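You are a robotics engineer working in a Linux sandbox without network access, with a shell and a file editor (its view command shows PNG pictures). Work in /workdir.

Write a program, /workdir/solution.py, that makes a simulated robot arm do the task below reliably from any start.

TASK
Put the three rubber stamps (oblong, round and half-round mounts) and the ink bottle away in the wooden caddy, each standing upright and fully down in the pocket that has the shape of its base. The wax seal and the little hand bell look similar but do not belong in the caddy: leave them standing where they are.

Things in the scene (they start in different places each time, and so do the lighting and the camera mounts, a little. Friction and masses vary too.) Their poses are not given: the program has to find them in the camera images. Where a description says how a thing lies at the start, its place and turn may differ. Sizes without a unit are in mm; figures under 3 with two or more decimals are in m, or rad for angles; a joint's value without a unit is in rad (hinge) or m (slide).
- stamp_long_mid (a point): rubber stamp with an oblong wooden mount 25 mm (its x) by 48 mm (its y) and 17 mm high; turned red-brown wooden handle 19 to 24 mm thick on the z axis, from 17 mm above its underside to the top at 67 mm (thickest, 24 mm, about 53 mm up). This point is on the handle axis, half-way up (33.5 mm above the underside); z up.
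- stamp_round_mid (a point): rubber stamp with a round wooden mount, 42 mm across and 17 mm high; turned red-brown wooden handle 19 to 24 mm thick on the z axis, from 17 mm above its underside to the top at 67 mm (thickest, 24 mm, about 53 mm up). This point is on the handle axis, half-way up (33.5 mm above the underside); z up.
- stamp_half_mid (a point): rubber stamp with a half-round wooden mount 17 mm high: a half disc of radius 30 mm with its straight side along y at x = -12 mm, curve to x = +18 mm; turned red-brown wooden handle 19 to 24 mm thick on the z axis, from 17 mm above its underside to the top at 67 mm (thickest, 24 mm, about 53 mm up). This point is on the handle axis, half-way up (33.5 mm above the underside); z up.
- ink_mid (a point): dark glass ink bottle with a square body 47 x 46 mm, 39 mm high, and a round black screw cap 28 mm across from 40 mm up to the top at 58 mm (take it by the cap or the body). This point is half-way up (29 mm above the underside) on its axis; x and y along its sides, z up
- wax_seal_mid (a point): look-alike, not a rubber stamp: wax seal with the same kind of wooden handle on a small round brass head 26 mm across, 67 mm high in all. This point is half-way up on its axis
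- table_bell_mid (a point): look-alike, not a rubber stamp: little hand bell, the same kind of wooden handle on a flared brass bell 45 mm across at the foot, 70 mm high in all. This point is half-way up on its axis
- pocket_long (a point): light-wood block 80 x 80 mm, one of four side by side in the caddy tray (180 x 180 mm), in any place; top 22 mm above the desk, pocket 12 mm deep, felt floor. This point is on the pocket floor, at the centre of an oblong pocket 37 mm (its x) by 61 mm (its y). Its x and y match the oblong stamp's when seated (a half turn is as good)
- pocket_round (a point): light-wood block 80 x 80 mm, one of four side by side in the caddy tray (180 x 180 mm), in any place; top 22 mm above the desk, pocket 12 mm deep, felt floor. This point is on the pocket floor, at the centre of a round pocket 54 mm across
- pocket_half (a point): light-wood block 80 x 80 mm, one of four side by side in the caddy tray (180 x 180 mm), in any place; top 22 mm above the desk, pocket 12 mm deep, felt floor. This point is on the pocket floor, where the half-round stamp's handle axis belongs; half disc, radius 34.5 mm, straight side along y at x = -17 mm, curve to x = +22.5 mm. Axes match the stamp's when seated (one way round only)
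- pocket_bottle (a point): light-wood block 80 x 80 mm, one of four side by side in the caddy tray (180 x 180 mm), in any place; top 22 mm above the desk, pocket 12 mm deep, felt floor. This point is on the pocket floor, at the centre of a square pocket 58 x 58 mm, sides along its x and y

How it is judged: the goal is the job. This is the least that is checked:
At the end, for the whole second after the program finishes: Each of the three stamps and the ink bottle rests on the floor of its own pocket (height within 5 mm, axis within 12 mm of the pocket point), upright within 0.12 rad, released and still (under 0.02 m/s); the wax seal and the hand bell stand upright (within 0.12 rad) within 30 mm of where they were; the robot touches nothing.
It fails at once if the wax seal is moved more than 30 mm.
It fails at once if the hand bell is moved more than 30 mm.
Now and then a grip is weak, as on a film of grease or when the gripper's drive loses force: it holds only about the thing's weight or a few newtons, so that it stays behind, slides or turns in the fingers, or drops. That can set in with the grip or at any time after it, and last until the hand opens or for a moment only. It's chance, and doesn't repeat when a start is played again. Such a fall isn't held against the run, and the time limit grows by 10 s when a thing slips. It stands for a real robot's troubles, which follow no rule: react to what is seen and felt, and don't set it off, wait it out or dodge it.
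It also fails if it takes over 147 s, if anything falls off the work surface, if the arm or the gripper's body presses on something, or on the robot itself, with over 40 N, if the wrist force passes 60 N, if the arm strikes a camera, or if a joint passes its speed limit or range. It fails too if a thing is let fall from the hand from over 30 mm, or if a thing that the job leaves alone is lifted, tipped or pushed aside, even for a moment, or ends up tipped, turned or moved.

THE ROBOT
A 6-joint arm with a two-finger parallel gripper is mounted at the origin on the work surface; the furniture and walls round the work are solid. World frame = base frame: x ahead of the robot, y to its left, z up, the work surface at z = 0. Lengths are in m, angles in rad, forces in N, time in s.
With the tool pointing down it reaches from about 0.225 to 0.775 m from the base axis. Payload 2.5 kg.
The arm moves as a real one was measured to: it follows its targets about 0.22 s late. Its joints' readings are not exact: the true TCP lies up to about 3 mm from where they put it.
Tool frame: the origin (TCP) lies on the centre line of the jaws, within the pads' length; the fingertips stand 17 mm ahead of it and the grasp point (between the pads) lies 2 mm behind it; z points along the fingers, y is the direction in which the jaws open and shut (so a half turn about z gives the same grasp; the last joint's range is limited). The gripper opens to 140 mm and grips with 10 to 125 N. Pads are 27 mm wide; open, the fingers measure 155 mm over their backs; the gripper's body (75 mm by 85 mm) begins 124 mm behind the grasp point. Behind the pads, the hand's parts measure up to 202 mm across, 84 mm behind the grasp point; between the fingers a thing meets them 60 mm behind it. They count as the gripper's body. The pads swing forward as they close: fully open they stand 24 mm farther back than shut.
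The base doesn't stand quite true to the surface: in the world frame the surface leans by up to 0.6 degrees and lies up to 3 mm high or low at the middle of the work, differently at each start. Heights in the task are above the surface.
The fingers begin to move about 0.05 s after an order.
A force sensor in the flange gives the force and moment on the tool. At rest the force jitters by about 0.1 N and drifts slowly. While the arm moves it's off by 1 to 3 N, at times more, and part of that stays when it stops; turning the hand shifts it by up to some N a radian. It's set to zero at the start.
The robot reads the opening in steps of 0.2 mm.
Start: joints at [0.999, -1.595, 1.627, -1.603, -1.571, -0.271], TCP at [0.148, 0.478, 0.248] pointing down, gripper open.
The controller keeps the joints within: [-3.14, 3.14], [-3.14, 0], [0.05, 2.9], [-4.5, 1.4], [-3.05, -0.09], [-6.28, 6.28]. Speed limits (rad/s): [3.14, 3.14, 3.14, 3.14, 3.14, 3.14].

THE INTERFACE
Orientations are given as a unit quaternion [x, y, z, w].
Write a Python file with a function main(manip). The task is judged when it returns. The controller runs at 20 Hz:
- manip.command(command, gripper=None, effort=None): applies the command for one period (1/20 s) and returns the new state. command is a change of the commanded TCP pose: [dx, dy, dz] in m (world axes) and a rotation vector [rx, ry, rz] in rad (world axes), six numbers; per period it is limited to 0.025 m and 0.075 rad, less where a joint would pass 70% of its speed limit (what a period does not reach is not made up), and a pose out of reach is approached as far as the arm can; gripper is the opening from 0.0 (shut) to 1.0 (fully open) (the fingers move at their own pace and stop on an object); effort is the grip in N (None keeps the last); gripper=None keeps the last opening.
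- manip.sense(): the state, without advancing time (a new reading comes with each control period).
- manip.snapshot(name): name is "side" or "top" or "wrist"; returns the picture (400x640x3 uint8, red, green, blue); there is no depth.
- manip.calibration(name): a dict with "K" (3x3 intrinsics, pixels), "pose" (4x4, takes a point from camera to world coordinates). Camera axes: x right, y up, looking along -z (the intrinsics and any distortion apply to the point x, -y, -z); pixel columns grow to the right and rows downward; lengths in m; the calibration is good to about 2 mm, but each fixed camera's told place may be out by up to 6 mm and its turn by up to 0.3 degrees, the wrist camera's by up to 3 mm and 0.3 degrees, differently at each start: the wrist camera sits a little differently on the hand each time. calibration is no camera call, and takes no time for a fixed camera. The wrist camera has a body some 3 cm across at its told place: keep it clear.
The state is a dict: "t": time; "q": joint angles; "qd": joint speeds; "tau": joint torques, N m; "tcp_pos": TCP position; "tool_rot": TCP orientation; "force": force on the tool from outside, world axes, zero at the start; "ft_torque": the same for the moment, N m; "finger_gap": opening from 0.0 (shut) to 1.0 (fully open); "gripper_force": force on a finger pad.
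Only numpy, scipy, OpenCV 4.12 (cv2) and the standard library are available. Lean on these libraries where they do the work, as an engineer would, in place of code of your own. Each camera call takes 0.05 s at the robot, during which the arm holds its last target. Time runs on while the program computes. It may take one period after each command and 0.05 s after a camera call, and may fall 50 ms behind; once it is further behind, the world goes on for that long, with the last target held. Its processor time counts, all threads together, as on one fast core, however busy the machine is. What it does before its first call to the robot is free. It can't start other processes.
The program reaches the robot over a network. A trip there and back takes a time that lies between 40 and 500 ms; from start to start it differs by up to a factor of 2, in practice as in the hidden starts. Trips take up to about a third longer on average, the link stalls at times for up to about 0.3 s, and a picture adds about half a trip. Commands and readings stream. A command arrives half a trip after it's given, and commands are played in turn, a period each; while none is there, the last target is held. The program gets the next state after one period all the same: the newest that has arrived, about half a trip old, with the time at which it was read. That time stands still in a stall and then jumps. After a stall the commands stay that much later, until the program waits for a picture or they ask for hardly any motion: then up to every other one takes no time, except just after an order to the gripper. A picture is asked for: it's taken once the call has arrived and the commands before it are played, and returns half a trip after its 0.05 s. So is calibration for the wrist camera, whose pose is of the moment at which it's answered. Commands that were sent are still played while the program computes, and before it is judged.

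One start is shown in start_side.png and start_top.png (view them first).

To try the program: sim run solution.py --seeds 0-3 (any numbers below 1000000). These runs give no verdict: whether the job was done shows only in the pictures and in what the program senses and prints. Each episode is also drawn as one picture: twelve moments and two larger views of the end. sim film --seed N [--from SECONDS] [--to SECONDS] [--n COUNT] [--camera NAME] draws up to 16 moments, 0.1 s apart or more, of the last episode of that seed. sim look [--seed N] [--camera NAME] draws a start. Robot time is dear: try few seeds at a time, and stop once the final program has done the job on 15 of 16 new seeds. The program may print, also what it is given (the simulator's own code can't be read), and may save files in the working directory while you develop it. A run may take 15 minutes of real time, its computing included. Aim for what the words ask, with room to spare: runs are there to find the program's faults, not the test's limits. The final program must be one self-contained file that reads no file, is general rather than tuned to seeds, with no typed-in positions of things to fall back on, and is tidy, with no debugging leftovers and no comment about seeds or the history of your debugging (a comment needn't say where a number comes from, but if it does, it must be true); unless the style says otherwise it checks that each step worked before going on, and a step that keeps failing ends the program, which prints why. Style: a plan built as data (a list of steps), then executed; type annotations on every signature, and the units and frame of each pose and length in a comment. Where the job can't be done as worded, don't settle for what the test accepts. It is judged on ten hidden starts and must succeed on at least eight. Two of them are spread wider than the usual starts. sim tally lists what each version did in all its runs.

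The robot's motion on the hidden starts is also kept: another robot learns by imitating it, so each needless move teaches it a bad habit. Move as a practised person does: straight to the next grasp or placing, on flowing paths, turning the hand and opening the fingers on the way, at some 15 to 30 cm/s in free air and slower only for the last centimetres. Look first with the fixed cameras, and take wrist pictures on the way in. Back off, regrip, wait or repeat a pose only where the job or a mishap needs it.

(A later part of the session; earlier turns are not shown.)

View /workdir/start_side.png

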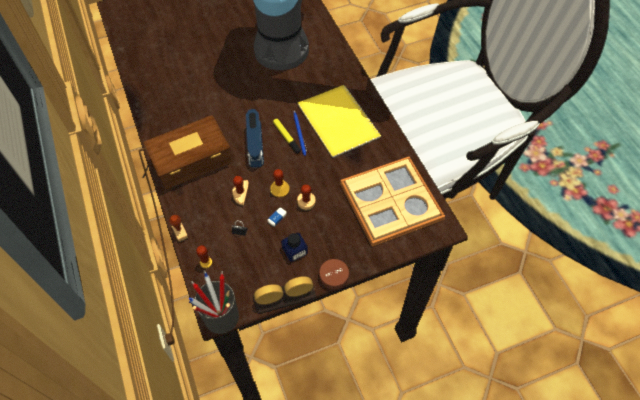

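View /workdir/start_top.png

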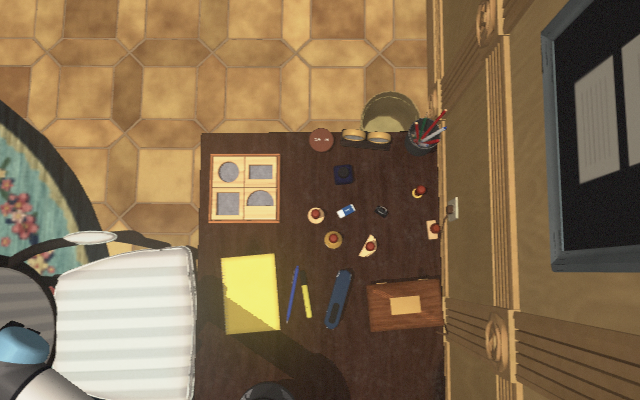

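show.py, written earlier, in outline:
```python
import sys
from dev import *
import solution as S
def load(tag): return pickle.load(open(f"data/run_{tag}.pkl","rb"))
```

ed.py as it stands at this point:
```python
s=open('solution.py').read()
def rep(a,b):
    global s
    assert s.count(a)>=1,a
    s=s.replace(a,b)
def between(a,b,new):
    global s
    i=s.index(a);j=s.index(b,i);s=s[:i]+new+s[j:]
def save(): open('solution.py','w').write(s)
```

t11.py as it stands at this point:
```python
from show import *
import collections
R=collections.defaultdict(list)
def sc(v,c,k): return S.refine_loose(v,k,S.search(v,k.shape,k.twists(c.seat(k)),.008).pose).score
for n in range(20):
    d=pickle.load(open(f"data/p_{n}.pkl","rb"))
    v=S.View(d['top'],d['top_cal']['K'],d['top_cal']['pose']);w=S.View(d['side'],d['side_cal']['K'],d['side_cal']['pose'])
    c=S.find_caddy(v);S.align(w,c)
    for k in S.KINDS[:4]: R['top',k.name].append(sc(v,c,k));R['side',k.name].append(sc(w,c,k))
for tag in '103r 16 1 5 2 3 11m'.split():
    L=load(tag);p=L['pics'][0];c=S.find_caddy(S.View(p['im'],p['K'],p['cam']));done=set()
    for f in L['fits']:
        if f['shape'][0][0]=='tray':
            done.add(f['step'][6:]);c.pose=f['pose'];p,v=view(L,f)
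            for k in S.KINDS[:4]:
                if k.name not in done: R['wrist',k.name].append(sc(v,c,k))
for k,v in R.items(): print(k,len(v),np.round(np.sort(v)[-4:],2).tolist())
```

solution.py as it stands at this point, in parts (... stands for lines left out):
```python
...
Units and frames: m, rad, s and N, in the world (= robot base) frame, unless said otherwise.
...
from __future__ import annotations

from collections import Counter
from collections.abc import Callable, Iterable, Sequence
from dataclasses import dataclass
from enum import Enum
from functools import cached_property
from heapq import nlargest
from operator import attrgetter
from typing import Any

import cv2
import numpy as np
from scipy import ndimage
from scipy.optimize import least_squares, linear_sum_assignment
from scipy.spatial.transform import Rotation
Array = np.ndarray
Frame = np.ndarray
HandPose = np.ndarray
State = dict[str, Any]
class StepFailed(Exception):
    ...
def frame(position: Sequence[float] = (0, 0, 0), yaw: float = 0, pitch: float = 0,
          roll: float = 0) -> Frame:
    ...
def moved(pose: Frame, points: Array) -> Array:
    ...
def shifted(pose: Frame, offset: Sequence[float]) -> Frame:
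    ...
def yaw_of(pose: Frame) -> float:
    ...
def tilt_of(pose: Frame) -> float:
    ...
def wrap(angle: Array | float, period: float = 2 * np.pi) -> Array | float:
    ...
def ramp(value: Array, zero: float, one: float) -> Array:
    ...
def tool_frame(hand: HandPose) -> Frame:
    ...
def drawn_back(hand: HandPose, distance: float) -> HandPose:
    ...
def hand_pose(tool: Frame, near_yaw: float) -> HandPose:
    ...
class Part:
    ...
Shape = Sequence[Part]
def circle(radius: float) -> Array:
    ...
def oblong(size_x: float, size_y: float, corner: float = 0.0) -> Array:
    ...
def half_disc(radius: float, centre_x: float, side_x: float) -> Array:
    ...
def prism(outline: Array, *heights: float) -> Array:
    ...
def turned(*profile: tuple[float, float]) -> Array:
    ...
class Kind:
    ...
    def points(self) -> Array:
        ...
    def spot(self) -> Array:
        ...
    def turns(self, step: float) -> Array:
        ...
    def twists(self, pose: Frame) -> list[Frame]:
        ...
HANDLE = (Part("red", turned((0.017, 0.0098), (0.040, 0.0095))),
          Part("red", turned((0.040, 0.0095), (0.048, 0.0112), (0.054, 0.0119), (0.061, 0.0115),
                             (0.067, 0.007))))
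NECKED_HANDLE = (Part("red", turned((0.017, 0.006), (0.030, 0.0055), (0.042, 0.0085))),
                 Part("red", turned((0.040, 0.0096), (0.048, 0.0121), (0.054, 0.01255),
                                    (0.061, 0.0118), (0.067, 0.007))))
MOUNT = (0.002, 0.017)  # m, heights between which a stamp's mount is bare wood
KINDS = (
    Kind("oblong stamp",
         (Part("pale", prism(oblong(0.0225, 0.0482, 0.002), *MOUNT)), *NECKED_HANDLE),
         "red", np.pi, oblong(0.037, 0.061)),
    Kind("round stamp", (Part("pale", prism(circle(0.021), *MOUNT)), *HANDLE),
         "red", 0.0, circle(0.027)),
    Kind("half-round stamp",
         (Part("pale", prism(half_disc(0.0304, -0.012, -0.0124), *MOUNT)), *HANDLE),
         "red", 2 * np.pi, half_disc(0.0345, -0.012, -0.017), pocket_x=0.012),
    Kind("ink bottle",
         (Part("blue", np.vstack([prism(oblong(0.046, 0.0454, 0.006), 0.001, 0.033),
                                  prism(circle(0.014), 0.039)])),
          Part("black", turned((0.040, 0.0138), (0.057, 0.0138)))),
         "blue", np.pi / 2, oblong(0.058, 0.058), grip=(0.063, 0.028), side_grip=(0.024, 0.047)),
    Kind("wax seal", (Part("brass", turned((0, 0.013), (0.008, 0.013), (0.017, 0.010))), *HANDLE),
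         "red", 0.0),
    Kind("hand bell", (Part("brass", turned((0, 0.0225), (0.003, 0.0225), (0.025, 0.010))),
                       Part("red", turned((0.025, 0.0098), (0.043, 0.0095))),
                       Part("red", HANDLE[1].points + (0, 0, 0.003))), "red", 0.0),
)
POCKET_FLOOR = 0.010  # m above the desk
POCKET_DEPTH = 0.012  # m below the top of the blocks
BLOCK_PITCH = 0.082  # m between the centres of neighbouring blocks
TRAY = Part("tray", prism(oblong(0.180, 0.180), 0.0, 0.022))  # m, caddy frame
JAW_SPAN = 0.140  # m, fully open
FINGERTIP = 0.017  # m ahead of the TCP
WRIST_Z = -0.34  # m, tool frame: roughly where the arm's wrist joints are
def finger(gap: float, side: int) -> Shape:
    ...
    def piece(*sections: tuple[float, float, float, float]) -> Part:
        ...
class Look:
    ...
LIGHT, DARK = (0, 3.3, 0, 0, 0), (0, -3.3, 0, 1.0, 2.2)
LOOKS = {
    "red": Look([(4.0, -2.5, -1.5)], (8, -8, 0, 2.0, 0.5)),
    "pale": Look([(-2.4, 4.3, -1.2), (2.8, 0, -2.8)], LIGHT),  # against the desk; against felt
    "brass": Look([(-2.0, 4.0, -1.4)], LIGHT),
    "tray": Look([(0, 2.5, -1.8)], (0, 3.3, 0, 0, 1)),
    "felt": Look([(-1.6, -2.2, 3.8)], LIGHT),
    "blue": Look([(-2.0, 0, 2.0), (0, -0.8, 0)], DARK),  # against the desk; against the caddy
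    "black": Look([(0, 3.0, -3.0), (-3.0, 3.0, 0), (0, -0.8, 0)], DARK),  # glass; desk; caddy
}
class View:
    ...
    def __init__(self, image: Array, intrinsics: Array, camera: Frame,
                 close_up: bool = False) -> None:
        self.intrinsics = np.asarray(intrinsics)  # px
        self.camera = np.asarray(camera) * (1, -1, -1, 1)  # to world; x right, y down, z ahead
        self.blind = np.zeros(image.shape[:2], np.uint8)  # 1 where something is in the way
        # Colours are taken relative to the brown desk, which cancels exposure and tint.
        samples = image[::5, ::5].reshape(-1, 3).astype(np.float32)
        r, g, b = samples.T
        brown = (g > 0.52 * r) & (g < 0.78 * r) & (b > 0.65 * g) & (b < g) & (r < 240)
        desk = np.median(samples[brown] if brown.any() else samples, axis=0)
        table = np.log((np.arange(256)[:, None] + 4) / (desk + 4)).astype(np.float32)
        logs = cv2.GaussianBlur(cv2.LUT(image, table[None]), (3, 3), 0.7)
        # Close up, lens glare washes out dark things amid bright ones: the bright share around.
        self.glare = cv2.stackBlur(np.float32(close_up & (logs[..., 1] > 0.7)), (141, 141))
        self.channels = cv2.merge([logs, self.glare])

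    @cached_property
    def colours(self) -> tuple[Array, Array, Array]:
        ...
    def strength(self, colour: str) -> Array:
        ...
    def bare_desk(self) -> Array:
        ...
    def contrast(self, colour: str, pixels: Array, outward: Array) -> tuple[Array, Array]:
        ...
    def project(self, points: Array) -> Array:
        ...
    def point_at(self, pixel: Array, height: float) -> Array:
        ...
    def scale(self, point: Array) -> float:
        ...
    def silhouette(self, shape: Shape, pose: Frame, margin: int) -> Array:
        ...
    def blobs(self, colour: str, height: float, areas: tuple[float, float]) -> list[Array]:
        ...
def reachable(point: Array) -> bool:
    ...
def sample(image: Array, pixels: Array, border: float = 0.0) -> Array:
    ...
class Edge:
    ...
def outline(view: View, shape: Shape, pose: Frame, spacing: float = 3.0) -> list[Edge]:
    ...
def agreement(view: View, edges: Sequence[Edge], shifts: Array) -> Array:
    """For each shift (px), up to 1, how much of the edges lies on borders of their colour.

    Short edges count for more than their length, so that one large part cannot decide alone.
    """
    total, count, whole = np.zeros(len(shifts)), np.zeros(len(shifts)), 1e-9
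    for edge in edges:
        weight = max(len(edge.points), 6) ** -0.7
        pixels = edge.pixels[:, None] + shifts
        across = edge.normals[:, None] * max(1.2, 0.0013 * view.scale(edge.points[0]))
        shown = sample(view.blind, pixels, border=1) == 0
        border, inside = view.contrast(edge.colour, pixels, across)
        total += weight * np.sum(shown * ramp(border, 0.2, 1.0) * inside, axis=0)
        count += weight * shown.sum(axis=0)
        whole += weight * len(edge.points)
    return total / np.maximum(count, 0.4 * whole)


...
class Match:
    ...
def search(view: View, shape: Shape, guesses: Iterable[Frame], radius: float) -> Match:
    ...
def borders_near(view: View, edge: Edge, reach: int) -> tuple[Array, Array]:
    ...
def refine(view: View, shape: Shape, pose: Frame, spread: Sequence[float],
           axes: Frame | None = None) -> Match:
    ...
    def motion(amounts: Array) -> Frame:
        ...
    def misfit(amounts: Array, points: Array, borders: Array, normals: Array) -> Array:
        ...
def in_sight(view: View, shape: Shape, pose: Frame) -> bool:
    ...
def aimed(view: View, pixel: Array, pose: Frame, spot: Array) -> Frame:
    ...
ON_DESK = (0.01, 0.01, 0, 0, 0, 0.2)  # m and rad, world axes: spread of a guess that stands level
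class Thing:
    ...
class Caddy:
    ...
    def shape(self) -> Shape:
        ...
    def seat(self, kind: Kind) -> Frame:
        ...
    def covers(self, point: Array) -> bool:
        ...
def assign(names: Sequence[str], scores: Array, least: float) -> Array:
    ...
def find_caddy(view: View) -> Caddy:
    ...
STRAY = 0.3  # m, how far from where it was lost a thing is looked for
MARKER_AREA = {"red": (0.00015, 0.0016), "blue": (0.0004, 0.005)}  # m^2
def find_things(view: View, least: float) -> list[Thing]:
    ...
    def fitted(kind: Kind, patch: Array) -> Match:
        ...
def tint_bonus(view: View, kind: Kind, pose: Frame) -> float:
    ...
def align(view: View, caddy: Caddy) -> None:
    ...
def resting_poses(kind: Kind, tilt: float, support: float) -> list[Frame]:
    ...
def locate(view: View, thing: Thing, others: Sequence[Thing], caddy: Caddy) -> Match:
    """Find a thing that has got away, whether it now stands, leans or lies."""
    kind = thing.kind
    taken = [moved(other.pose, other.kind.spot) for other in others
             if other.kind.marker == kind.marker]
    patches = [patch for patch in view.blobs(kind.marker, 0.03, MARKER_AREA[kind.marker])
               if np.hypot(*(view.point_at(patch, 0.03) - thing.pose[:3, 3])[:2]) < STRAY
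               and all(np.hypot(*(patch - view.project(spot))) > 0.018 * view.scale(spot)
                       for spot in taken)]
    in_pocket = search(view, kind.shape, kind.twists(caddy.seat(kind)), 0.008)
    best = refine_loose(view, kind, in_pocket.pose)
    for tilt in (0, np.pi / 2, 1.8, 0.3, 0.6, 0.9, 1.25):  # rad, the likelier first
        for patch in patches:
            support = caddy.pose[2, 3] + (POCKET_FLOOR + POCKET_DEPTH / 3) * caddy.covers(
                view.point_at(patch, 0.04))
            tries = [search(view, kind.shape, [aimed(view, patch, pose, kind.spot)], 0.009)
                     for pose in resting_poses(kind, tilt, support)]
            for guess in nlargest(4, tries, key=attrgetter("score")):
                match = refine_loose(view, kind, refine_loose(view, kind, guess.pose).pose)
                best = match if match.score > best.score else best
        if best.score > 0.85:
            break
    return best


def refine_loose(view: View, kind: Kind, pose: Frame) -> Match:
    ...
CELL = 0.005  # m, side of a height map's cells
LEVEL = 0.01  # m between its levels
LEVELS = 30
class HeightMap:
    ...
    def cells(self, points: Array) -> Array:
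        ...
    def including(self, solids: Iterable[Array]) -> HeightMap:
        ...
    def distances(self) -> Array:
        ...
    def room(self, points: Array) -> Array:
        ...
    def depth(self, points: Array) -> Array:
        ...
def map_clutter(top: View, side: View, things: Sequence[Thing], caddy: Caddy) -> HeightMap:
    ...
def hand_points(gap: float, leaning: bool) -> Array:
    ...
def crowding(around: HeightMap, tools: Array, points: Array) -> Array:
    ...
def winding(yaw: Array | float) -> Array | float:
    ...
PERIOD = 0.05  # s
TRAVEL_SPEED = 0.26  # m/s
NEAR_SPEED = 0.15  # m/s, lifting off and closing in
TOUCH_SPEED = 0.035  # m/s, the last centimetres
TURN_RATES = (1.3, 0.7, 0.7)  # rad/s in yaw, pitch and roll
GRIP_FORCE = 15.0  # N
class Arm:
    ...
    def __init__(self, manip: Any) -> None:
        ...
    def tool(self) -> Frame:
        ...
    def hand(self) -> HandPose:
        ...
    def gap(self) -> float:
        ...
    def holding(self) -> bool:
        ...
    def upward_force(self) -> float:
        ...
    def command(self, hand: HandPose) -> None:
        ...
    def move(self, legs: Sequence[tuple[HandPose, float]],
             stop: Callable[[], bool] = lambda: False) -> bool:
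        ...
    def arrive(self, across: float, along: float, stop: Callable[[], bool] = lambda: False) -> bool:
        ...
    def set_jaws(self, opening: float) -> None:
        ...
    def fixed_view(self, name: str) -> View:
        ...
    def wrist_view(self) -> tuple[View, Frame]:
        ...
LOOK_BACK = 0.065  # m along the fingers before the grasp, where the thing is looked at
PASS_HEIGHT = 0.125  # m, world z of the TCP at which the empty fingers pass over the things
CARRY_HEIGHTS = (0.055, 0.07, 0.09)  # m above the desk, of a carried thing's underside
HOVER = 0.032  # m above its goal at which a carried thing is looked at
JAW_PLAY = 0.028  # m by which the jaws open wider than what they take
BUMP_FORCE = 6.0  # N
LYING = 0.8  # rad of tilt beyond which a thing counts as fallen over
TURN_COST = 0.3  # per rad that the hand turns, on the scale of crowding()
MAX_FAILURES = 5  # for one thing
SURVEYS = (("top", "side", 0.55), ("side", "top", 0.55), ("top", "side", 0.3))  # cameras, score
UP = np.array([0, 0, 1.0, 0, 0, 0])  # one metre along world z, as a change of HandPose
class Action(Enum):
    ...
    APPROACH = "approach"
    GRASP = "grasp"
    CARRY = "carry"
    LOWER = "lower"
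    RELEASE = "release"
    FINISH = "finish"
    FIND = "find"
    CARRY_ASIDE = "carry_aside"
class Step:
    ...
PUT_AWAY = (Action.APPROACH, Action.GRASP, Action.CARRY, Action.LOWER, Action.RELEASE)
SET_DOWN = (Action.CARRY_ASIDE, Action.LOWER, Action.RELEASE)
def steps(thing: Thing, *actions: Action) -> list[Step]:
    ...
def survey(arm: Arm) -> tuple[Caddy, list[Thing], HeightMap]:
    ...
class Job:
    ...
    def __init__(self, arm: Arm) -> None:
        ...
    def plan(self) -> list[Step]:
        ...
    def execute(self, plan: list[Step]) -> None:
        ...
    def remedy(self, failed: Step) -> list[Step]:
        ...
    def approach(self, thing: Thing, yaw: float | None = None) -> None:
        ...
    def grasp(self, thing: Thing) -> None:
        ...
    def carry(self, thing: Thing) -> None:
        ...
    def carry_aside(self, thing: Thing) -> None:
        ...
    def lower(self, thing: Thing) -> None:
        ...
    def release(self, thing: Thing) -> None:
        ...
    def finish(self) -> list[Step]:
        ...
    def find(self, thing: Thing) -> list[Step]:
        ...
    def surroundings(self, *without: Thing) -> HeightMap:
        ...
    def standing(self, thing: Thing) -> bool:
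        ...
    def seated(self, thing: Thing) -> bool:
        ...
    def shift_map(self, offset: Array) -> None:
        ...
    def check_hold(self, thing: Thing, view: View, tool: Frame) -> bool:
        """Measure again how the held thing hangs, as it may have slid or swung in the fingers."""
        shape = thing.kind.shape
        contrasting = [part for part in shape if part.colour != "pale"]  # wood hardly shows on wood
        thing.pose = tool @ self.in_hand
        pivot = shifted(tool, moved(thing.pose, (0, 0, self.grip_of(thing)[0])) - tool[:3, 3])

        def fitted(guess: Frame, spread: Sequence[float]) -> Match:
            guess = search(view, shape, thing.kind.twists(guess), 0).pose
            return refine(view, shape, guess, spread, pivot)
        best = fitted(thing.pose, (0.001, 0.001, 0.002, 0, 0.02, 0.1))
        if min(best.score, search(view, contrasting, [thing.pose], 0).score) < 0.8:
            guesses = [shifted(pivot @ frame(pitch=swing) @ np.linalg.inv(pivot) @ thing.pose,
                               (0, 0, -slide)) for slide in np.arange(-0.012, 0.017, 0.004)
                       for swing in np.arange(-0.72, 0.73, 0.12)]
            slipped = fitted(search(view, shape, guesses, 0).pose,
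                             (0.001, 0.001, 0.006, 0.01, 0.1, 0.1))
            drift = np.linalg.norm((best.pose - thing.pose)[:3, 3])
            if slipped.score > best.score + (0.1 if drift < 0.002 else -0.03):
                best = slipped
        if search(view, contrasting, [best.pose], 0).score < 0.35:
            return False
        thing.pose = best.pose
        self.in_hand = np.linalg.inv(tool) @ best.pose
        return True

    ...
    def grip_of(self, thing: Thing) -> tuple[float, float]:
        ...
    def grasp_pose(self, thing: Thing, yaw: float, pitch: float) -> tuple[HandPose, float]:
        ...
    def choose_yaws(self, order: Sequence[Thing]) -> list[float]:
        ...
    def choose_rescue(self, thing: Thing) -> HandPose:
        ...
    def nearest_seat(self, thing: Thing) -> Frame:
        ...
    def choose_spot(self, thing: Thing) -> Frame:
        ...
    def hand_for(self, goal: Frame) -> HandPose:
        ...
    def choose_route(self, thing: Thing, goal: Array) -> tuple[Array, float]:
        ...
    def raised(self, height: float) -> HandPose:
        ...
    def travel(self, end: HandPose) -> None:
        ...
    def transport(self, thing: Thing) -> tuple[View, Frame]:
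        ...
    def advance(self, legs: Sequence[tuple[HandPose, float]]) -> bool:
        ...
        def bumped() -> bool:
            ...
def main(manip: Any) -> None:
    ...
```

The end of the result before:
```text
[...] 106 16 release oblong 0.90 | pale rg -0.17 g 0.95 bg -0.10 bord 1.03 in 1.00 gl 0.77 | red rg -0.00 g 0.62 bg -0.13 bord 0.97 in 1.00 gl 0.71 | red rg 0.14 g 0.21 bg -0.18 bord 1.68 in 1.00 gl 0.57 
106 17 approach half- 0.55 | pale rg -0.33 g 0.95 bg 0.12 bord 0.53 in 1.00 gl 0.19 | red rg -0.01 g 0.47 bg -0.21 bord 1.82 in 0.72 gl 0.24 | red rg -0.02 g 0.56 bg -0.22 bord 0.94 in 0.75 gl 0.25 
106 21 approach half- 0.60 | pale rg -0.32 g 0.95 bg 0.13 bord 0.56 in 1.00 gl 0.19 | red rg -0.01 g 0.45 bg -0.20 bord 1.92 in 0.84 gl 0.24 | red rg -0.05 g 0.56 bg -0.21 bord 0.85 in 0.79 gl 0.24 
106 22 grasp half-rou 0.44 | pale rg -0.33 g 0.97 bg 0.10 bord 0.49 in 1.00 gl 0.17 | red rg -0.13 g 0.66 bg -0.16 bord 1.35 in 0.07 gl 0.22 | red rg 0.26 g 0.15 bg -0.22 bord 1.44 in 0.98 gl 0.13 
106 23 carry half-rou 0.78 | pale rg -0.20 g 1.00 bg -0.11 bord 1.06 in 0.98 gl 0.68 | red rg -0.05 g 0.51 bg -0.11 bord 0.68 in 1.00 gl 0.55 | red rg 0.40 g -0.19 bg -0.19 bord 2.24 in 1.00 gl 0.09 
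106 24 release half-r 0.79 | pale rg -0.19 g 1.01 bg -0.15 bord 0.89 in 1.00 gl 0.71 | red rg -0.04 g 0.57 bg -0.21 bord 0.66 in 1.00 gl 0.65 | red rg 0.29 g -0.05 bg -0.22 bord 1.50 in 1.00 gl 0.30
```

```bash
cd /workdir && cat > t12.py <<'E'
from show import *
rng=np.random.default_rng(0)
R0=S.ramp
def setr(a,b): S.ramp=lambda v,z,o:R0(v,a,b) if (z,o)==(0.2,1.0) else R0(v,z,o)
K={k.name:k for k in S.KINDS}
data=[]
for tag in '106 103r 16 1 2 3 5 11m 3m 4m'.split():
    L=load(tag); last={}
    for f in L['fits']:
        k=(f['pic'],f['shape'][0][0]=='tray')
        if f['step'][:4] not in('find','stag') and (k not in last or f['score']>last[k]['score']): last[k]=f
    for f in last.values(): data.append((tag,f,view(L,f)[1]))
def appr(v,k,p): return S.refine(v,k.shape,S.search(v,k.shape,k.twists(p),.025).pose,(0.01,0.01,.003,0,0,.2))
for ab in ((.2,1.),(.2,.7),(.15,.55)):
    setr(*ab);T={};F1=[];F2=[];D=[];rng=np.random.default_rng(0)
    for tag,f,v in data:
        st,name=f['step'].split(' ',1);k=K[name]
        if f['shape'][0][0]=='tray': continue
        if (tag,f['pic'])==('1',17): continue
        if S.tilt_of(f['pose'])<.12 or st!='approach':
            T.setdefault(st,[]).append((round(S.search(v,k.shape,[f['pose']],0).score,2),tag))
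        if st=='approach':
            if S.tilt_of(f['pose'])<.12:
                m=appr(v,k,S.shifted(f['pose']@S.frame(yaw=rng.uniform(-.15,.15)),(*rng.uniform(-.012,.012,2),0)));D.append(round(1000*np.linalg.norm((m.pose-f['pose'])[:2,3]),1))
                for a in rng.uniform(0,6.28,2):
                    m=appr(v,k,S.shifted(f['pose'],(.06*np.cos(a),.06*np.sin(a),0)));F1.append(round(m.score,2))
            elif S.tilt_of(f['pose'])>.5:
                for h in (0,.03,.05):
                  for y in (0,1.5,3,4.5):
                    F2.append(round(appr(v,k,S.frame((*S.moved(f['pose'],(0,0,h))[:2],0),y)).score,2))
    print(ab)
    for k,x in T.items(): print('  true',k,sorted(x)[:5])
    print('  pos err',sorted(D)[-4:]);print('  elsewhere',sorted(F1)[-10:],np.median(F1));print('  lying',sorted(F2)[-10:],np.median(F2))
E
python3 t12.py | sed 's/np.float64//g'
```

```text
(0.2, 1.0)
  true approach [(0.55, '106'), (0.6, '106'), (0.87, '106'), (0.88, '106'), (0.88, '106')]
  true grasp [(0.44, '106'), (0.77, '106'), (0.82, '3'), (0.86, '1'), (0.92, '1')]
  true carry [(0.42, '1'), (0.47, '106'), (0.63, '103r'), (0.78, '106'), (0.81, '106')]
  true release [(0.53, '106'), (0.75, '103r'), (0.79, '106'), (0.8, '16'), (0.86, '1')]
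  true carry_aside [(0.82, '4m'), (0.85, '11m'), (0.85, '4m'), (0.96, '103r'), (0.98, '103r')]
  pos err [(0.5), (0.5), (0.5), (0.7)]
  elsewhere [0.19, 0.2, 0.2, 0.25, 0.25, 0.27, 0.4, 0.48, 0.54, 0.6] 0.10500000000000001
  lying [0.43, 0.44, 0.44, 0.44, 0.45, 0.45, 0.45, 0.45, 0.45, 0.45] 0.325
(0.2, 0.7)
  true approach [(0.68, '106'), (0.74, '106'), (0.91, '106'), (0.91, '3'), (0.92, '1')]
  true grasp [(0.54, '106'), (0.82, '106'), (0.82, '3'), (0.89, '1'), (0.97, '1')]
  true carry [(0.45, '1'), (0.61, '106'), (0.8, '103r'), (0.83, '3'), (0.86, '106')]
  true release [(0.67, '106'), (0.88, '103r'), (0.88, '3'), (0.9, '16'), (0.91, '1')]
  true carry_aside [(0.83, '4m'), (0.87, '4m'), (0.88, '11m'), (0.99, '103r'), (1.0, '103r')]
  pos err [(0.5), (0.5), (0.5), (0.7)]
  elsewhere [0.22, 0.23, 0.23, 0.26, 0.27, 0.29, 0.39, 0.49, 0.56, 0.61] 0.11
  lying [0.46, 0.46, 0.46, 0.46, 0.46, 0.47, 0.47, 0.47, 0.47, 0.48] 0.36
(0.15, 0.55)
  true approach [(0.76, '106'), (0.83, '106'), (0.91, '106'), (0.91, '3'), (0.93, '1')]
  true grasp [(0.62, '106'), (0.82, '106'), (0.83, '3'), (0.9, '1'), (0.97, '5')]
  true carry [(0.46, '1'), (0.74, '106'), (0.83, '3'), (0.88, '11m'), (0.89, '103r')]
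  true release [(0.78, '106'), (0.88, '3'), (0.91, '16'), (0.92, '1'), (0.92, '2')]
  true carry_aside [(0.85, '4m'), (0.87, '4m'), (0.88, '11m'), (1.0, '103r'), (1.0, '103r')]
  pos err [(0.4), (0.5), (0.5), (0.7)]
  elsewhere [0.26, 0.26, 0.26, 0.26, 0.28, 0.3, 0.5, 0.5, 0.56, 0.62] 0.125
  lying [0.48, 0.48, 0.48, 0.48, 0.49, 0.49, 0.49, 0.49, 0.49, 0.51] 0.385
```

```bash
cd /workdir && cp solution.py sol_old.py && cat > e7.py <<'E'
from ed import *
rep('''        self.channels = cv2.merge([logs, self.glare])
''','''        self.channels = cv2.merge([logs, self.glare])
        self.clear_border = (0.15, 0.6) if close_up else (0.2, 1.0)  # from no credit to full
''')
rep("ramp(border, 0.2, 1.0)","ramp(border, *view.clear_border)")
between('''    patches = [patch for patch in view.blobs(kind.marker, 0.03''','''        for patch in patches:
            support''','''
    def strayed(patch: Array) -> float:
        return float(np.hypot(*(view.point_at(patch, 0.03) - thing.pose[:3, 3])[:2]))  # m
    patches = nsmallest(4, (
        patch for patch in view.blobs(kind.marker, 0.03, MARKER_AREA[kind.marker])
        if strayed(patch) < STRAY and all(
            np.hypot(*(patch - view.project(spot))) > 0.018 * view.scale(spot) for spot in taken)),
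        key=strayed)
    left_behind = frame((*thing.pose[:2, 3], caddy.pose[2, 3]), yaw_of(thing.pose))
    likely = kind.twists(left_behind) + kind.twists(caddy.seat(kind))
    best = refine_loose(view, kind, search(view, kind.shape, likely, 0.012).pose)
    for tilt in (0, np.pi / 2, 1.8, 0.3, 0.6, 0.9, 1.25):  # rad, the likelier first
        if best.score > 0.85:
            break
''')
rep('''                best = match if match.score > best.score else best
        if best.score > 0.85:
            break
''','''                best = match if match.score > best.score else best
''')
rep("from heapq import nlargest","from heapq import nlargest, nsmallest")
save()
E
python3 e7.py; pyflakes solution.py; sed -n '/^def locate/,/^def refine_loose/p' solution.py; cat replay_hold.py; cat > t13.py <<'E'
from show import *
import sol_old as O
K={k.name:k for k in S.KINDS}
for tag in '106 1 2 3 11m 3m 4m'.split():
    L=load(tag);p=L['pics'][0];v=S.View(p['im'],p['K'],p['cam']);c=S.find_caddy(v);T={t.kind.name:t for t in S.find_things(v,.3)}
    for e in L['ev']:
        if e['pose'] is None: continue
        name=e['step'].split(' ',1)[1];t=T[name]
        if e['step'].startswith('find'):
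            tr=[f for f in L['fits'] if f['shape'][0][0]=='tray' and L['pics'][f['pic']]['after']['t']<e['t0']]
            if tr: c.pose=tr[-1]['pose']
            for i,p in enumerate(L['pics']):
                if p['step']==e['step'] and e['t0']<=p['after']['t']<=e['t1']+.01:
                    s=f"{tag} {e['step']} {p['name']} true tilt {np.degrees(S.tilt_of(e['pose'])):.0f}: "
                    for M in (O,S):
                        v=M.View(p['im'],p['K'],p['cam'],p['name']=='wrist')
                        F=[f for f in L['fits'] if f['pic']==i]
                        if F: v.blind=view(L,F[0])[1].blind
                        t0=time.process_time();m=M.locate(v,t,[o for o in T.values() if o is not t],c)
                        s+=f"| {m.score:.2f} tilt {np.degrees(S.tilt_of(m.pose)):.0f} d {1000*np.linalg.norm((m.pose-e['pose'])[:3,3]):.0f} {time.process_time()-t0:.1f}s sight {M.in_sight(v,t.kind.shape,m.pose):d} "
                    print(s)
        t.pose=e['pose']
E
python3 t13.py; python3 t11.py | grep wrist
```

```text
def locate(view: View, thing: Thing, others: Sequence[Thing], caddy: Caddy) -> Match:
    """Find a thing that has got away, whether it now stands, leans or lies."""
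    kind = thing.kind
    taken = [moved(other.pose, other.kind.spot) for other in others
             if other.kind.marker == kind.marker]

    def strayed(patch: Array) -> float:
        return float(np.hypot(*(view.point_at(patch, 0.03) - thing.pose[:3, 3])[:2]))  # m
    patches = nsmallest(4, (
        patch for patch in view.blobs(kind.marker, 0.03, MARKER_AREA[kind.marker])
        if strayed(patch) < STRAY and all(
            np.hypot(*(patch - view.project(spot))) > 0.018 * view.scale(spot) for spot in taken)),
        key=strayed)
    left_behind = frame((*thing.pose[:2, 3], caddy.pose[2, 3]), yaw_of(thing.pose))
    likely = kind.twists(left_behind) + kind.twists(caddy.seat(kind))
    best = refine_loose(view, kind, search(view, kind.shape, likely, 0.012).pose)
    for tilt in (0, np.pi / 2, 1.8, 0.3, 0.6, 0.9, 1.25):  # rad, the likelier first
        if best.score > 0.85:
            break
        for patch in patches:
            support = caddy.pose[2, 3] + (POCKET_FLOOR + POCKET_DEPTH / 3) * caddy.covers(
                view.point_at(patch, 0.04))
            tries = [search(view, kind.shape, [aimed(view, patch, pose, kind.spot)], 0.009)
                     for pose in resting_poses(kind, tilt, support)]
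            for guess in nlargest(4, tries, key=attrgetter("score")):
                match = refine_loose(view, kind, refine_loose(view, kind, guess.pose).pose)
                best = match if match.score > best.score else best
    return best


def refine_loose(view: View, kind: Kind, pose: Frame) -> Match:
from show import *
class J(S.Job):
    def __init__(s): pass
for tag in sys.argv[1:]:
    L=load(tag);ih=None
    for e in L['ev']:
        act,name=e['step'].split(' ',1)
        if act=='grasp': ih=e['in_hand']
        if act=='carry':
            fs=[f for f in L['fits'] if f['step']==e['step'] and e['t0']<=L['pics'][f['pic']]['before']['t']<=e['t1']]
            if not fs: continue
            p,v=view(L,fs[0]);k=[k for k in S.KINDS if k.name==name][0]
            M=np.array([[-0.0007,0.9698,0.244,0.0816],[1,0.0006,0.0003,0.0223],[0.0002,0.244,-0.9698,-0.2073],[0,0,0,1]]);tool=p['cam']@np.linalg.inv(M)
            out=[]
            # pretend the hold was different before: the check has to find the real one again
            for dz,sw,tw in ((0,0,0),(.005,0,0),(.012,0,0),(0,.15,0),(0,-.3,0),(.006,.2,.1),(0,0,.25)):
                piv=S.frame();j=J();j.in_hand=S.shifted(S.frame(pitch=sw)@ih@S.frame(yaw=tw),(0,0,-dz));th=S.Thing(k,tool@j.in_hand)
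                ok=j.check_hold(th,v,tool);d=np.linalg.inv(ih)@j.in_hand
                out.append(f"{'' if ok else 'X'}{np.hypot(*d[:2,3])*1000:.1f}/{d[2,3]*1000:+.1f}/{np.degrees(S.tilt_of(d)):.0f}/{np.degrees(S.yaw_of(d))*(k.symmetry>0):.0f}".ljust(18))
            print(tag,name[:6],*out)
106 find oblong stamp wrist true tilt 1: | 0.90 tilt 1 d 0 0.4s sight 1 | 0.99 tilt 1 d 1 0.0s sight 1 
106 find half-round stamp wrist true tilt 0: | 0.00 tilt 0 d 421 0.0s sight 0 | 0.80 tilt 0 d 2 0.0s sight 1 
106 find half-round stamp side true tilt 0: | 0.78 tilt 12 d 4 5.8s sight 1 | 0.78 tilt 12 d 4 3.4s sight 1 
106 find half-round stamp wrist true tilt 0: | 0.89 tilt 0 d 0 0.1s sight 1 | 0.99 tilt 0 d 1 0.0s sight 1 
11m find oblong stamp wrist true tilt 88: | 0.97 tilt 88 d 0 0.4s sight 1 | 0.98 tilt 88 d 0 0.5s sight 1 
3m find half-round stamp wrist true tilt 65: | 0.36 tilt 93 d 134 1.2s sight 1 | 0.45 tilt 93 d 134 1.2s sight 1 
3m find half-round stamp wrist true tilt 62: | 0.77 tilt 62 d 0 3.5s sight 1 | 0.81 tilt 62 d 0 3.5s sight 1 
3m find half-round stamp wrist true tilt 61: | 0.80 tilt 61 d 0 1.1s sight 1 | 0.82 tilt 62 d 3 1.2s sight 1 
3m find half-round stamp wrist true tilt 64: | 0.79 tilt 64 d 0 1.2s sight 1 | 0.82 tilt 61 d 9 1.2s sight 1 
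4m find half-round stamp wrist true tilt 89: | 0.98 tilt 88 d 2 0.5s sight 1 | 1.00 tilt 88 d 2 0.5s sight 1 
4m find round stamp wrist true tilt 83: | 0.11 tilt 5 d 20 0.0s sight 0 | 0.13 tilt 6 d 21 0.0s sight 0 
4m find round stamp wrist true tilt 83: | 0.84 tilt 84 d 3 1.2s sight 1 | 0.86 tilt 84 d 3 0.3s sight 1 
('wrist', 'oblong stamp') 10 [0.13, 0.13, 0.15, 0.15]
('wrist', 'round stamp') 9 [0.09, 0.1, 0.11, 0.18]
('wrist', 'half-round stamp') 13 [0.1, 0.1, 0.11, 0.12]
('wrist', 'ink bottle') 10 [0.16, 0.17, 0.18, 0.32]
```

```bash
cd /workdir && python3 replay_hold.py 106 16 5 2 3 && cp solution.py sol_new.py && cp sol_old.py solution.py && echo OLD && python3 replay_hold.py 106 16 5 2 3; cp sol_new.py solution.py
```

```text
106 ink bo 0.1/-0.4/0/1       0.2/-0.7/0/1       0.3/-0.8/0/1       0.2/-0.2/0/1       0.3/-1.0/0/1       0.2/-0.2/0/1       0.2/-0.5/0/1      
106 round  0.7/+0.2/1/-0      0.7/+0.1/1/-0      0.7/+0.1/1/-0      0.7/-0.3/1/-0      0.9/+0.7/1/0       0.7/+0.2/1/0       0.7/+0.2/1/0      
106 oblong 0.3/+0.0/0/-0      0.4/-0.2/0/0       0.4/+0.0/0/0       0.4/+0.1/0/0       0.4/+0.3/1/0       0.4/+0.2/0/-0      0.3/-0.0/0/-0     
106 half-r 0.2/+0.1/0/1       0.2/+0.1/0/1       0.2/+0.0/0/1       0.1/+0.3/0/1       0.2/+0.4/0/1       0.2/+0.1/0/1       0.2/+0.1/0/1      
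16 oblong 0.1/-0.3/0/-0      0.2/-0.7/0/-0      0.2/-0.5/0/-0      0.2/-0.7/0/-0      0.4/+1.3/1/-0      0.2/-0.4/0/0       0.1/-0.3/0/-0     
16 round  0.9/+0.4/1/0       0.9/+0.3/1/0       0.9/+0.3/1/0       0.9/-0.1/1/-0      1.1/+1.1/1/-0      1.0/+0.5/1/0       0.9/+0.4/1/0      
16 half-r 0.5/+0.3/0/1       0.5/-0.1/1/1       0.6/+0.3/0/1       0.7/-0.2/1/2       0.5/+0.4/0/-2      0.5/+0.4/0/-2      0.5/+0.3/0/-0     
16 ink bo 0.1/+0.1/0/0       0.5/+2.1/0/0       0.1/+0.1/0/0       0.1/+0.3/0/0       0.1/+0.3/0/0       0.1/+0.3/0/0       0.1/+0.1/0/0      
5 half-r 0.0/-0.1/0/-0      0.1/-0.0/0/-0      0.1/-0.1/0/-0      0.1/+0.1/0/-0      0.1/-1.0/1/1       0.1/+0.5/0/-1      0.0/-0.1/0/-0     
5 oblong 0.4/-0.4/0/0       0.5/-0.7/0/-0      0.4/-0.5/0/-0      0.4/-0.5/0/-0      0.4/-0.3/1/-0      0.4/-0.3/0/-0      0.4/-0.4/0/0      
5 ink bo 0.4/-0.2/0/-0      0.5/-0.5/0/-0      0.4/-0.3/0/-0      0.4/-0.2/0/-0      0.3/+1.1/1/0       0.5/-0.1/1/-0      0.4/-0.2/0/-0     
5 round  0.4/+0.3/0/0       0.6/+0.3/0/0       0.6/+0.2/0/0       0.6/+0.2/0/0       1.7/-5.5/2/-0      0.6/+0.5/0/0       0.4/+0.3/0/0      
2 round  0.0/-0.1/0/0       0.1/-0.4/0/0       0.0/-0.1/0/0       0.0/-0.1/0/0       0.0/+0.1/0/0       0.0/+0.2/0/0       0.0/-0.1/0/0      
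2 oblong 0.4/-0.7/0/0       0.6/-1.2/0/0       0.6/-0.9/0/0       0.6/-0.9/0/0       15.7/+3.5/17/16    0.5/-0.5/1/1       0.4/-0.7/0/0      
2 ink bo 0.5/-0.3/0/-0      0.2/+2.0/1/0       0.5/-0.4/0/-0      0.4/+0.2/0/-0      0.5/-0.2/0/-0      0.5/-0.2/0/-0      0.5/-0.3/0/-0     
2 half-r 0.2/+0.3/0/0       0.4/+0.3/0/0       0.4/+0.2/0/0       0.4/+0.1/0/0       0.4/+0.4/0/0       0.4/+0.3/0/0       0.2/+0.3/0/-0     
3 ink bo 0.5/-0.7/0/0       0.6/-1.0/0/0       0.6/-1.1/0/0       0.5/-0.4/0/0       0.8/-1.5/0/-0      0.7/-0.6/1/-0      0.5/-0.7/0/-0     
3 round  0.1/-0.0/0/-0      0.1/+0.1/0/-0      0.1/-0.0/0/-0      0.1/+0.5/0/-0      0.1/+0.1/0/-0      0.1/+0.2/0/0       0.1/-0.0/0/0      
3 half-r 0.3/-0.2/0/1       0.3/-0.6/0/1       0.3/-0.3/0/1       0.3/-0.4/0/1       0.2/+1.5/1/1       0.3/+0.2/0/1       0.3/-0.2/0/1      
3 oblong 0.6/-0.7/0/-0      0.2/+1.6/1/-0      0.7/-0.8/0/-0      0.5/-0.2/1/-0      0.6/-0.6/1/-0      0.6/-0.7/0/-0      0.6/-0.7/0/-0     
OLD
106 ink bo 0.1/-0.4/0/1       0.2/-0.7/0/1       0.3/-0.8/0/1       0.2/-0.2/0/1       0.3/-1.0/0/1       0.2/-0.2/0/1       0.2/-0.5/0/1      
106 round  0.7/+0.2/1/-0      0.7/+0.1/1/-0      0.7/+0.1/1/-0      0.7/-0.3/1/-0      1.1/+1.5/0/-0      0.7/+0.2/1/0       0.7/+0.2/1/0      
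106 oblong 0.3/+0.0/0/-0      0.4/+0.2/0/0       0.4/+0.0/0/0       0.4/+0.1/0/0       0.4/+0.5/1/0       19.6/+7.2/22/5     0.3/-0.0/0/-0     
106 half-r 0.2/+0.1/0/1       0.2/+0.1/0/1       0.2/+0.0/0/1       0.1/+0.3/0/1       0.2/+0.4/0/1       0.2/+0.1/0/1       0.2/+0.1/0/1      
16 oblong 0.1/-0.3/0/-0      0.2/-0.7/0/-0      0.2/-0.5/0/-0      0.2/-0.7/0/-0      0.4/+1.3/1/-0      0.2/-0.4/0/0       0.1/-0.3/0/-0     
16 round  0.9/+0.4/1/0       0.9/+0.3/1/0       0.9/+0.3/1/0       0.9/-0.1/1/-0      1.2/+1.8/0/0       1.0/+0.5/1/0       0.9/+0.4/1/0      
16 half-r 0.5/+0.3/0/1       0.6/+0.3/0/1       0.6/+0.3/0/1       0.7/-0.2/1/2       1.1/+1.6/0/2       0.5/+0.4/0/-2      0.5/+0.3/0/-0     
16 ink bo 0.1/+0.1/0/0       0.1/+0.1/0/0       0.1/+0.1/0/0       0.1/+0.3/0/0       0.2/+0.6/0/0       0.1/+0.3/0/0       0.1/+0.1/0/0      
5 half-r 0.0/-0.1/0/-0      0.1/-0.0/0/-0      0.1/-0.1/0/-0      0.1/+0.1/0/-0      0.1/-1.0/1/1       0.1/+0.5/0/-1      0.0/-0.1/0/-0     
5 oblong 0.4/-0.4/0/0       0.5/-0.7/0/-0      0.4/-0.5/0/-0      0.4/-0.5/0/-0      0.4/-0.3/1/-0      0.4/-0.3/0/-0      0.4/-0.4/0/0      
5 ink bo 0.4/-0.2/0/-0      0.4/-0.1/0/-0      0.4/-0.3/0/-0      0.3/+0.3/0/-0      0.4/+0.0/1/0       0.5/-0.1/1/-0      0.4/-0.2/0/-0     
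5 round  0.4/+0.3/0/0       0.6/+0.3/0/0       0.6/+0.2/0/0       0.6/+0.8/0/0       0.6/+0.2/0/0       0.6/+0.5/0/0       0.4/+0.3/0/0      
2 round  0.0/-0.1/0/0       0.1/-0.4/0/0       0.0/-0.1/0/0       0.0/-0.1/0/0       0.0/+0.0/0/-0      0.0/+0.2/0/0       0.0/-0.1/0/0      
2 oblong 0.4/-0.7/0/0       0.6/-1.2/0/0       0.6/-0.9/0/0       0.5/-0.8/0/1       15.7/+3.5/17/16    0.5/-0.5/1/1       0.4/-0.7/0/0      
2 ink bo 0.5/-0.3/0/-0      0.5/-0.2/0/-0      0.5/-0.4/0/-0      0.4/+0.2/0/-0      0.5/-0.2/0/-0      0.5/-0.2/0/-0      0.5/-0.3/0/-0     
2 half-r 0.2/+0.3/0/0       0.4/+0.3/0/0       0.4/+0.2/0/0       0.4/+0.1/0/0       0.4/+0.4/0/0       0.4/+0.3/0/0       0.2/+0.3/0/-0     
3 ink bo 0.5/-0.7/0/0       0.6/-1.0/0/0       0.6/-1.1/0/0       0.5/-0.4/0/0       0.8/-1.5/0/-0      0.7/-0.6/1/-0      0.5/-0.7/0/-0     
3 round  0.1/-0.0/0/-0      0.1/+0.1/0/-0      0.1/-0.0/0/-0      0.1/-0.1/0/-0      0.1/+0.1/0/-0      0.1/+0.2/0/0       0.1/-0.0/0/0      
3 half-r 0.3/-0.2/0/1       0.3/-0.2/0/1       0.3/-0.3/0/1       0.3/-0.4/0/1       0.0/+1.4/1/1       0.3/+0.2/0/1       0.3/-0.2/0/1      
3 oblong 0.6/-0.7/0/-0      0.6/-0.7/0/-0      0.7/-0.8/0/-0      0.5/-0.2/1/-0      0.6/-0.6/1/-0      0.6/-0.7/0/-0      0.6/-0.7/0/-0
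```

```bash
cd /workdir && cat > e8.py <<'E'
from ed import *
rep("[thing.pose], 0).score) < 0.8:","[thing.pose], 0).score) < 0.88:")
between('''
    def strayed(patch''','''    left_behind =''','''
    def strayed(patch: Array) -> float:
        """Level distance (m) of a patch (px) from where the thing was last."""
        return float(np.hypot(*(view.point_at(patch, 0.03) - thing.pose[:3, 3])[:2]))

    def unclaimed(patch: Array) -> bool:
        """Whether a patch (px) is not one of the other things."""
        return all(np.hypot(*(patch - view.project(spot))) > 0.018 * view.scale(spot)
                   for spot in taken)

    blobs = view.blobs(kind.marker, 0.03, MARKER_AREA[kind.marker])
    patches = nsmallest(4, (blob for blob in blobs if strayed(blob) < STRAY and unclaimed(blob)),
                        key=strayed)
''')
save()
E
python3 e8.py; pyflakes solution.py; awk 'length>100{print FNR": "length": "$0}' solution.py; python3 replay_hold.py 106 16 5 2 3 | awk '{for(i=3;i<=NF;i++){n=split($i,a,"/"); if(n==4 && (a[1]>1.5||a[2]>2.5||a[2]<-2.5)) print $1,$2,i,$i}}'; python3 t13.py | cut -d'|' -f1,3; sim run solution.py --seeds 107-110
```

```text
5 round 7 1.7/-5.5/2/-0
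2 oblong 7 15.7/+3.5/17/16
106 find oblong stamp wrist true tilt 1: | 0.99 tilt 1 d 1 0.0s sight 1 
106 find half-round stamp wrist true tilt 0: | 0.80 tilt 0 d 2 0.0s sight 1 
106 find half-round stamp side true tilt 0: | 0.78 tilt 12 d 4 3.4s sight 1 
106 find half-round stamp wrist true tilt 0: | 0.99 tilt 0 d 1 0.0s sight 1 
11m find oblong stamp wrist true tilt 88: | 0.98 tilt 88 d 0 0.4s sight 1 
3m find half-round stamp wrist true tilt 65: | 0.45 tilt 93 d 134 1.2s sight 1 
3m find half-round stamp wrist true tilt 62: | 0.81 tilt 62 d 0 3.7s sight 1 
3m find half-round stamp wrist true tilt 61: | 0.82 tilt 62 d 3 1.2s sight 1 
3m find half-round stamp wrist true tilt 64: | 0.82 tilt 61 d 9 1.2s sight 1 
4m find half-round stamp wrist true tilt 89: | 1.00 tilt 88 d 2 0.5s sight 1 
4m find round stamp wrist true tilt 83: | 0.13 tilt 6 d 21 0.0s sight 0 
4m find round stamp wrist true tilt 83: | 0.86 tilt 84 d 3 0.3s sight 1 
seed 107: ran (41.95 s, 1.15 s of it while the program computed)
  peaks (forces smoothed over 0.04 s; joint_speed as a share of its limit): {'wrist_N': 5.4, 'joint_speed': 0.53}
  printed:
    11.2 s: oblong stamp is in its pocket
    19.9 s: ink bottle is in its pocket
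    29.7 s: half-round stamp is in its pocket
    39.3 s: round stamp is in its pocket
    Done: the three stamps and the ink bottle are in their pockets.
seed 108: ran (40.75 s, 1.15 s of it while the program computed)
  peaks (forces smoothed over 0.04 s; joint_speed as a share of its limit): {'wrist_N': 9.26, 'joint_speed': 0.46}
  printed:
    10.5 s: oblong stamp is in its pocket
    19.6 s: half-round stamp is in its pocket
    28.7 s: round stamp is in its pocket
    38.1 s: ink bottle is in its pocket
    Done: the three stamps and the ink bottle are in their pockets.
seed 109: ran (51.18 s, 3.68 s of it while the program computed)
  peaks (forces smoothed over 0.04 s; joint_speed as a share of its limit): {'wrist_N': 5.85, 'joint_speed': 0.54}
  printed:
    8.3 s: carry round stamp: it slipped out of the fingers
    20.1 s: round stamp is in its pocket
    29.0 s: half-round stamp is in its pocket
    38.5 s: ink bottle is in its pocket
    48.6 s: oblong stamp is in its pocket
    Done: the three stamps and the ink bottle are in their pockets.
seed 110: ran (62.57 s, 25.04 s of it while the program computed)
  peaks (forces smoothed over 0.04 s; joint_speed as a share of its limit): {'wrist_N': 7.83, 'joint_speed': 0.52}
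  printed:
    10.1 s: half-round stamp is in its pocket
    14.8 s: carry round stamp: it slipped out of the fingers
    25.5 s: find round stamp: it is nowhere to be seen
    36.2 s: find round stamp: it is nowhere to be seen
    48.6 s: find round stamp: it is nowhere to be seen
    Giving up: find round stamp: it is nowhere to be seen (5 failures)
seed 107 drawn, picture: /workdir/pics/film_48_107.png
seed 108 drawn, picture: /workdir/pics/film_48_108.png
seed 109 drawn, picture: /workdir/pics/film_48_109.png
seed 110 drawn, picture: /workdir/pics/film_48_110.png
4 run
```

View /workdir/pics/film_48_110.png

```bash
cd /workdir && sim film --seed 110 --from 13.5 --to 17 --n 12 --camera wrist; sim film --seed 109 --from 7 --to 14 --n 12 --camera wrist
```

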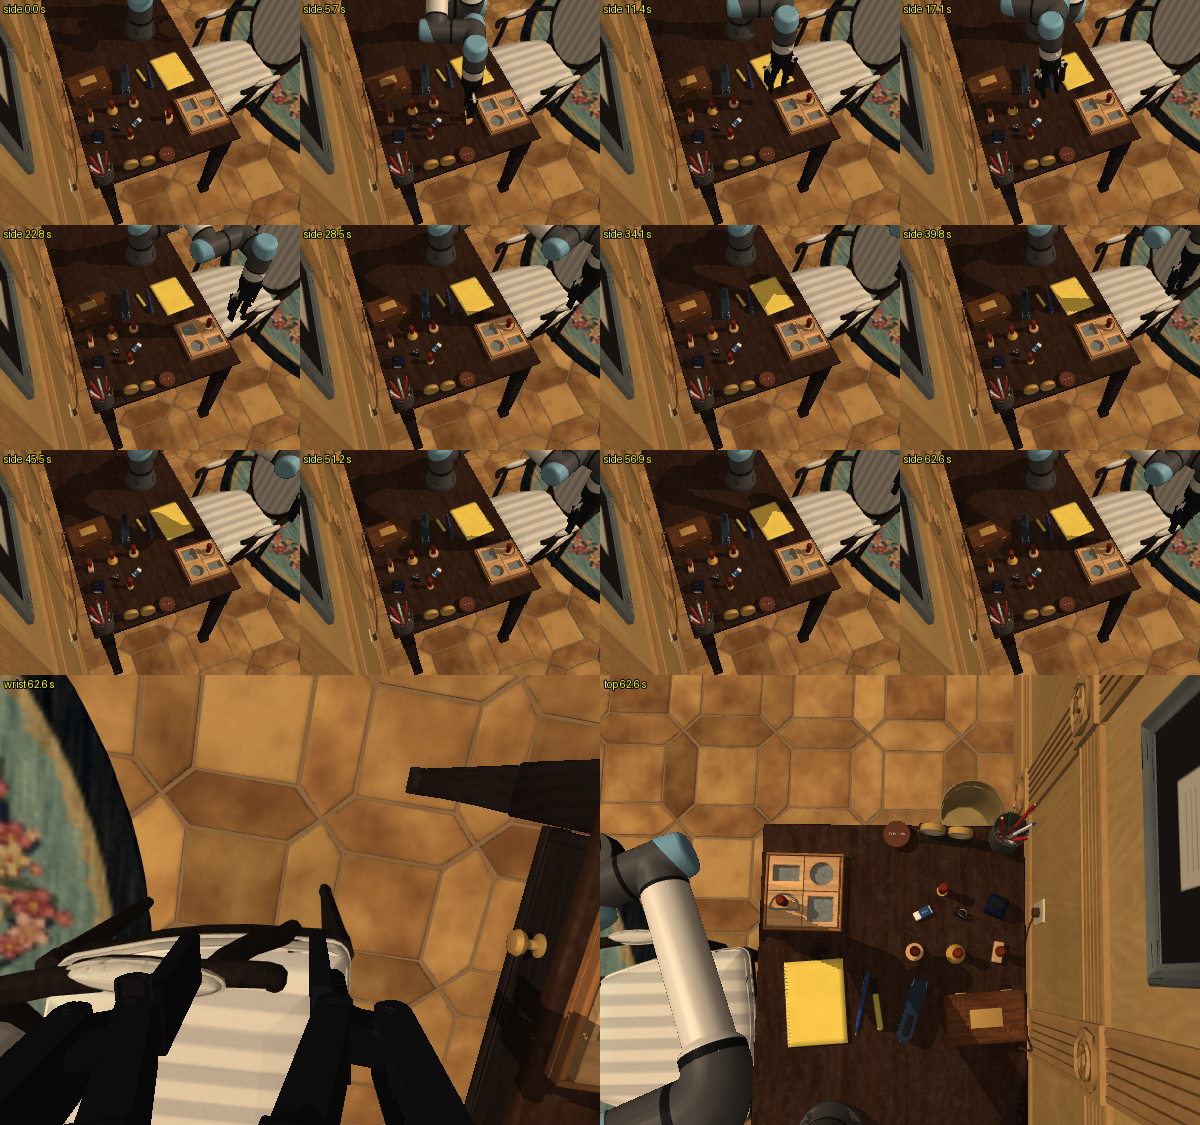

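```text
picture: /workdir/pics/part_1_110.png
picture: /workdir/pics/part_2_109.png
```

View /workdir/pics/part_1_110.png

View /workdir/pics/part_2_109.png

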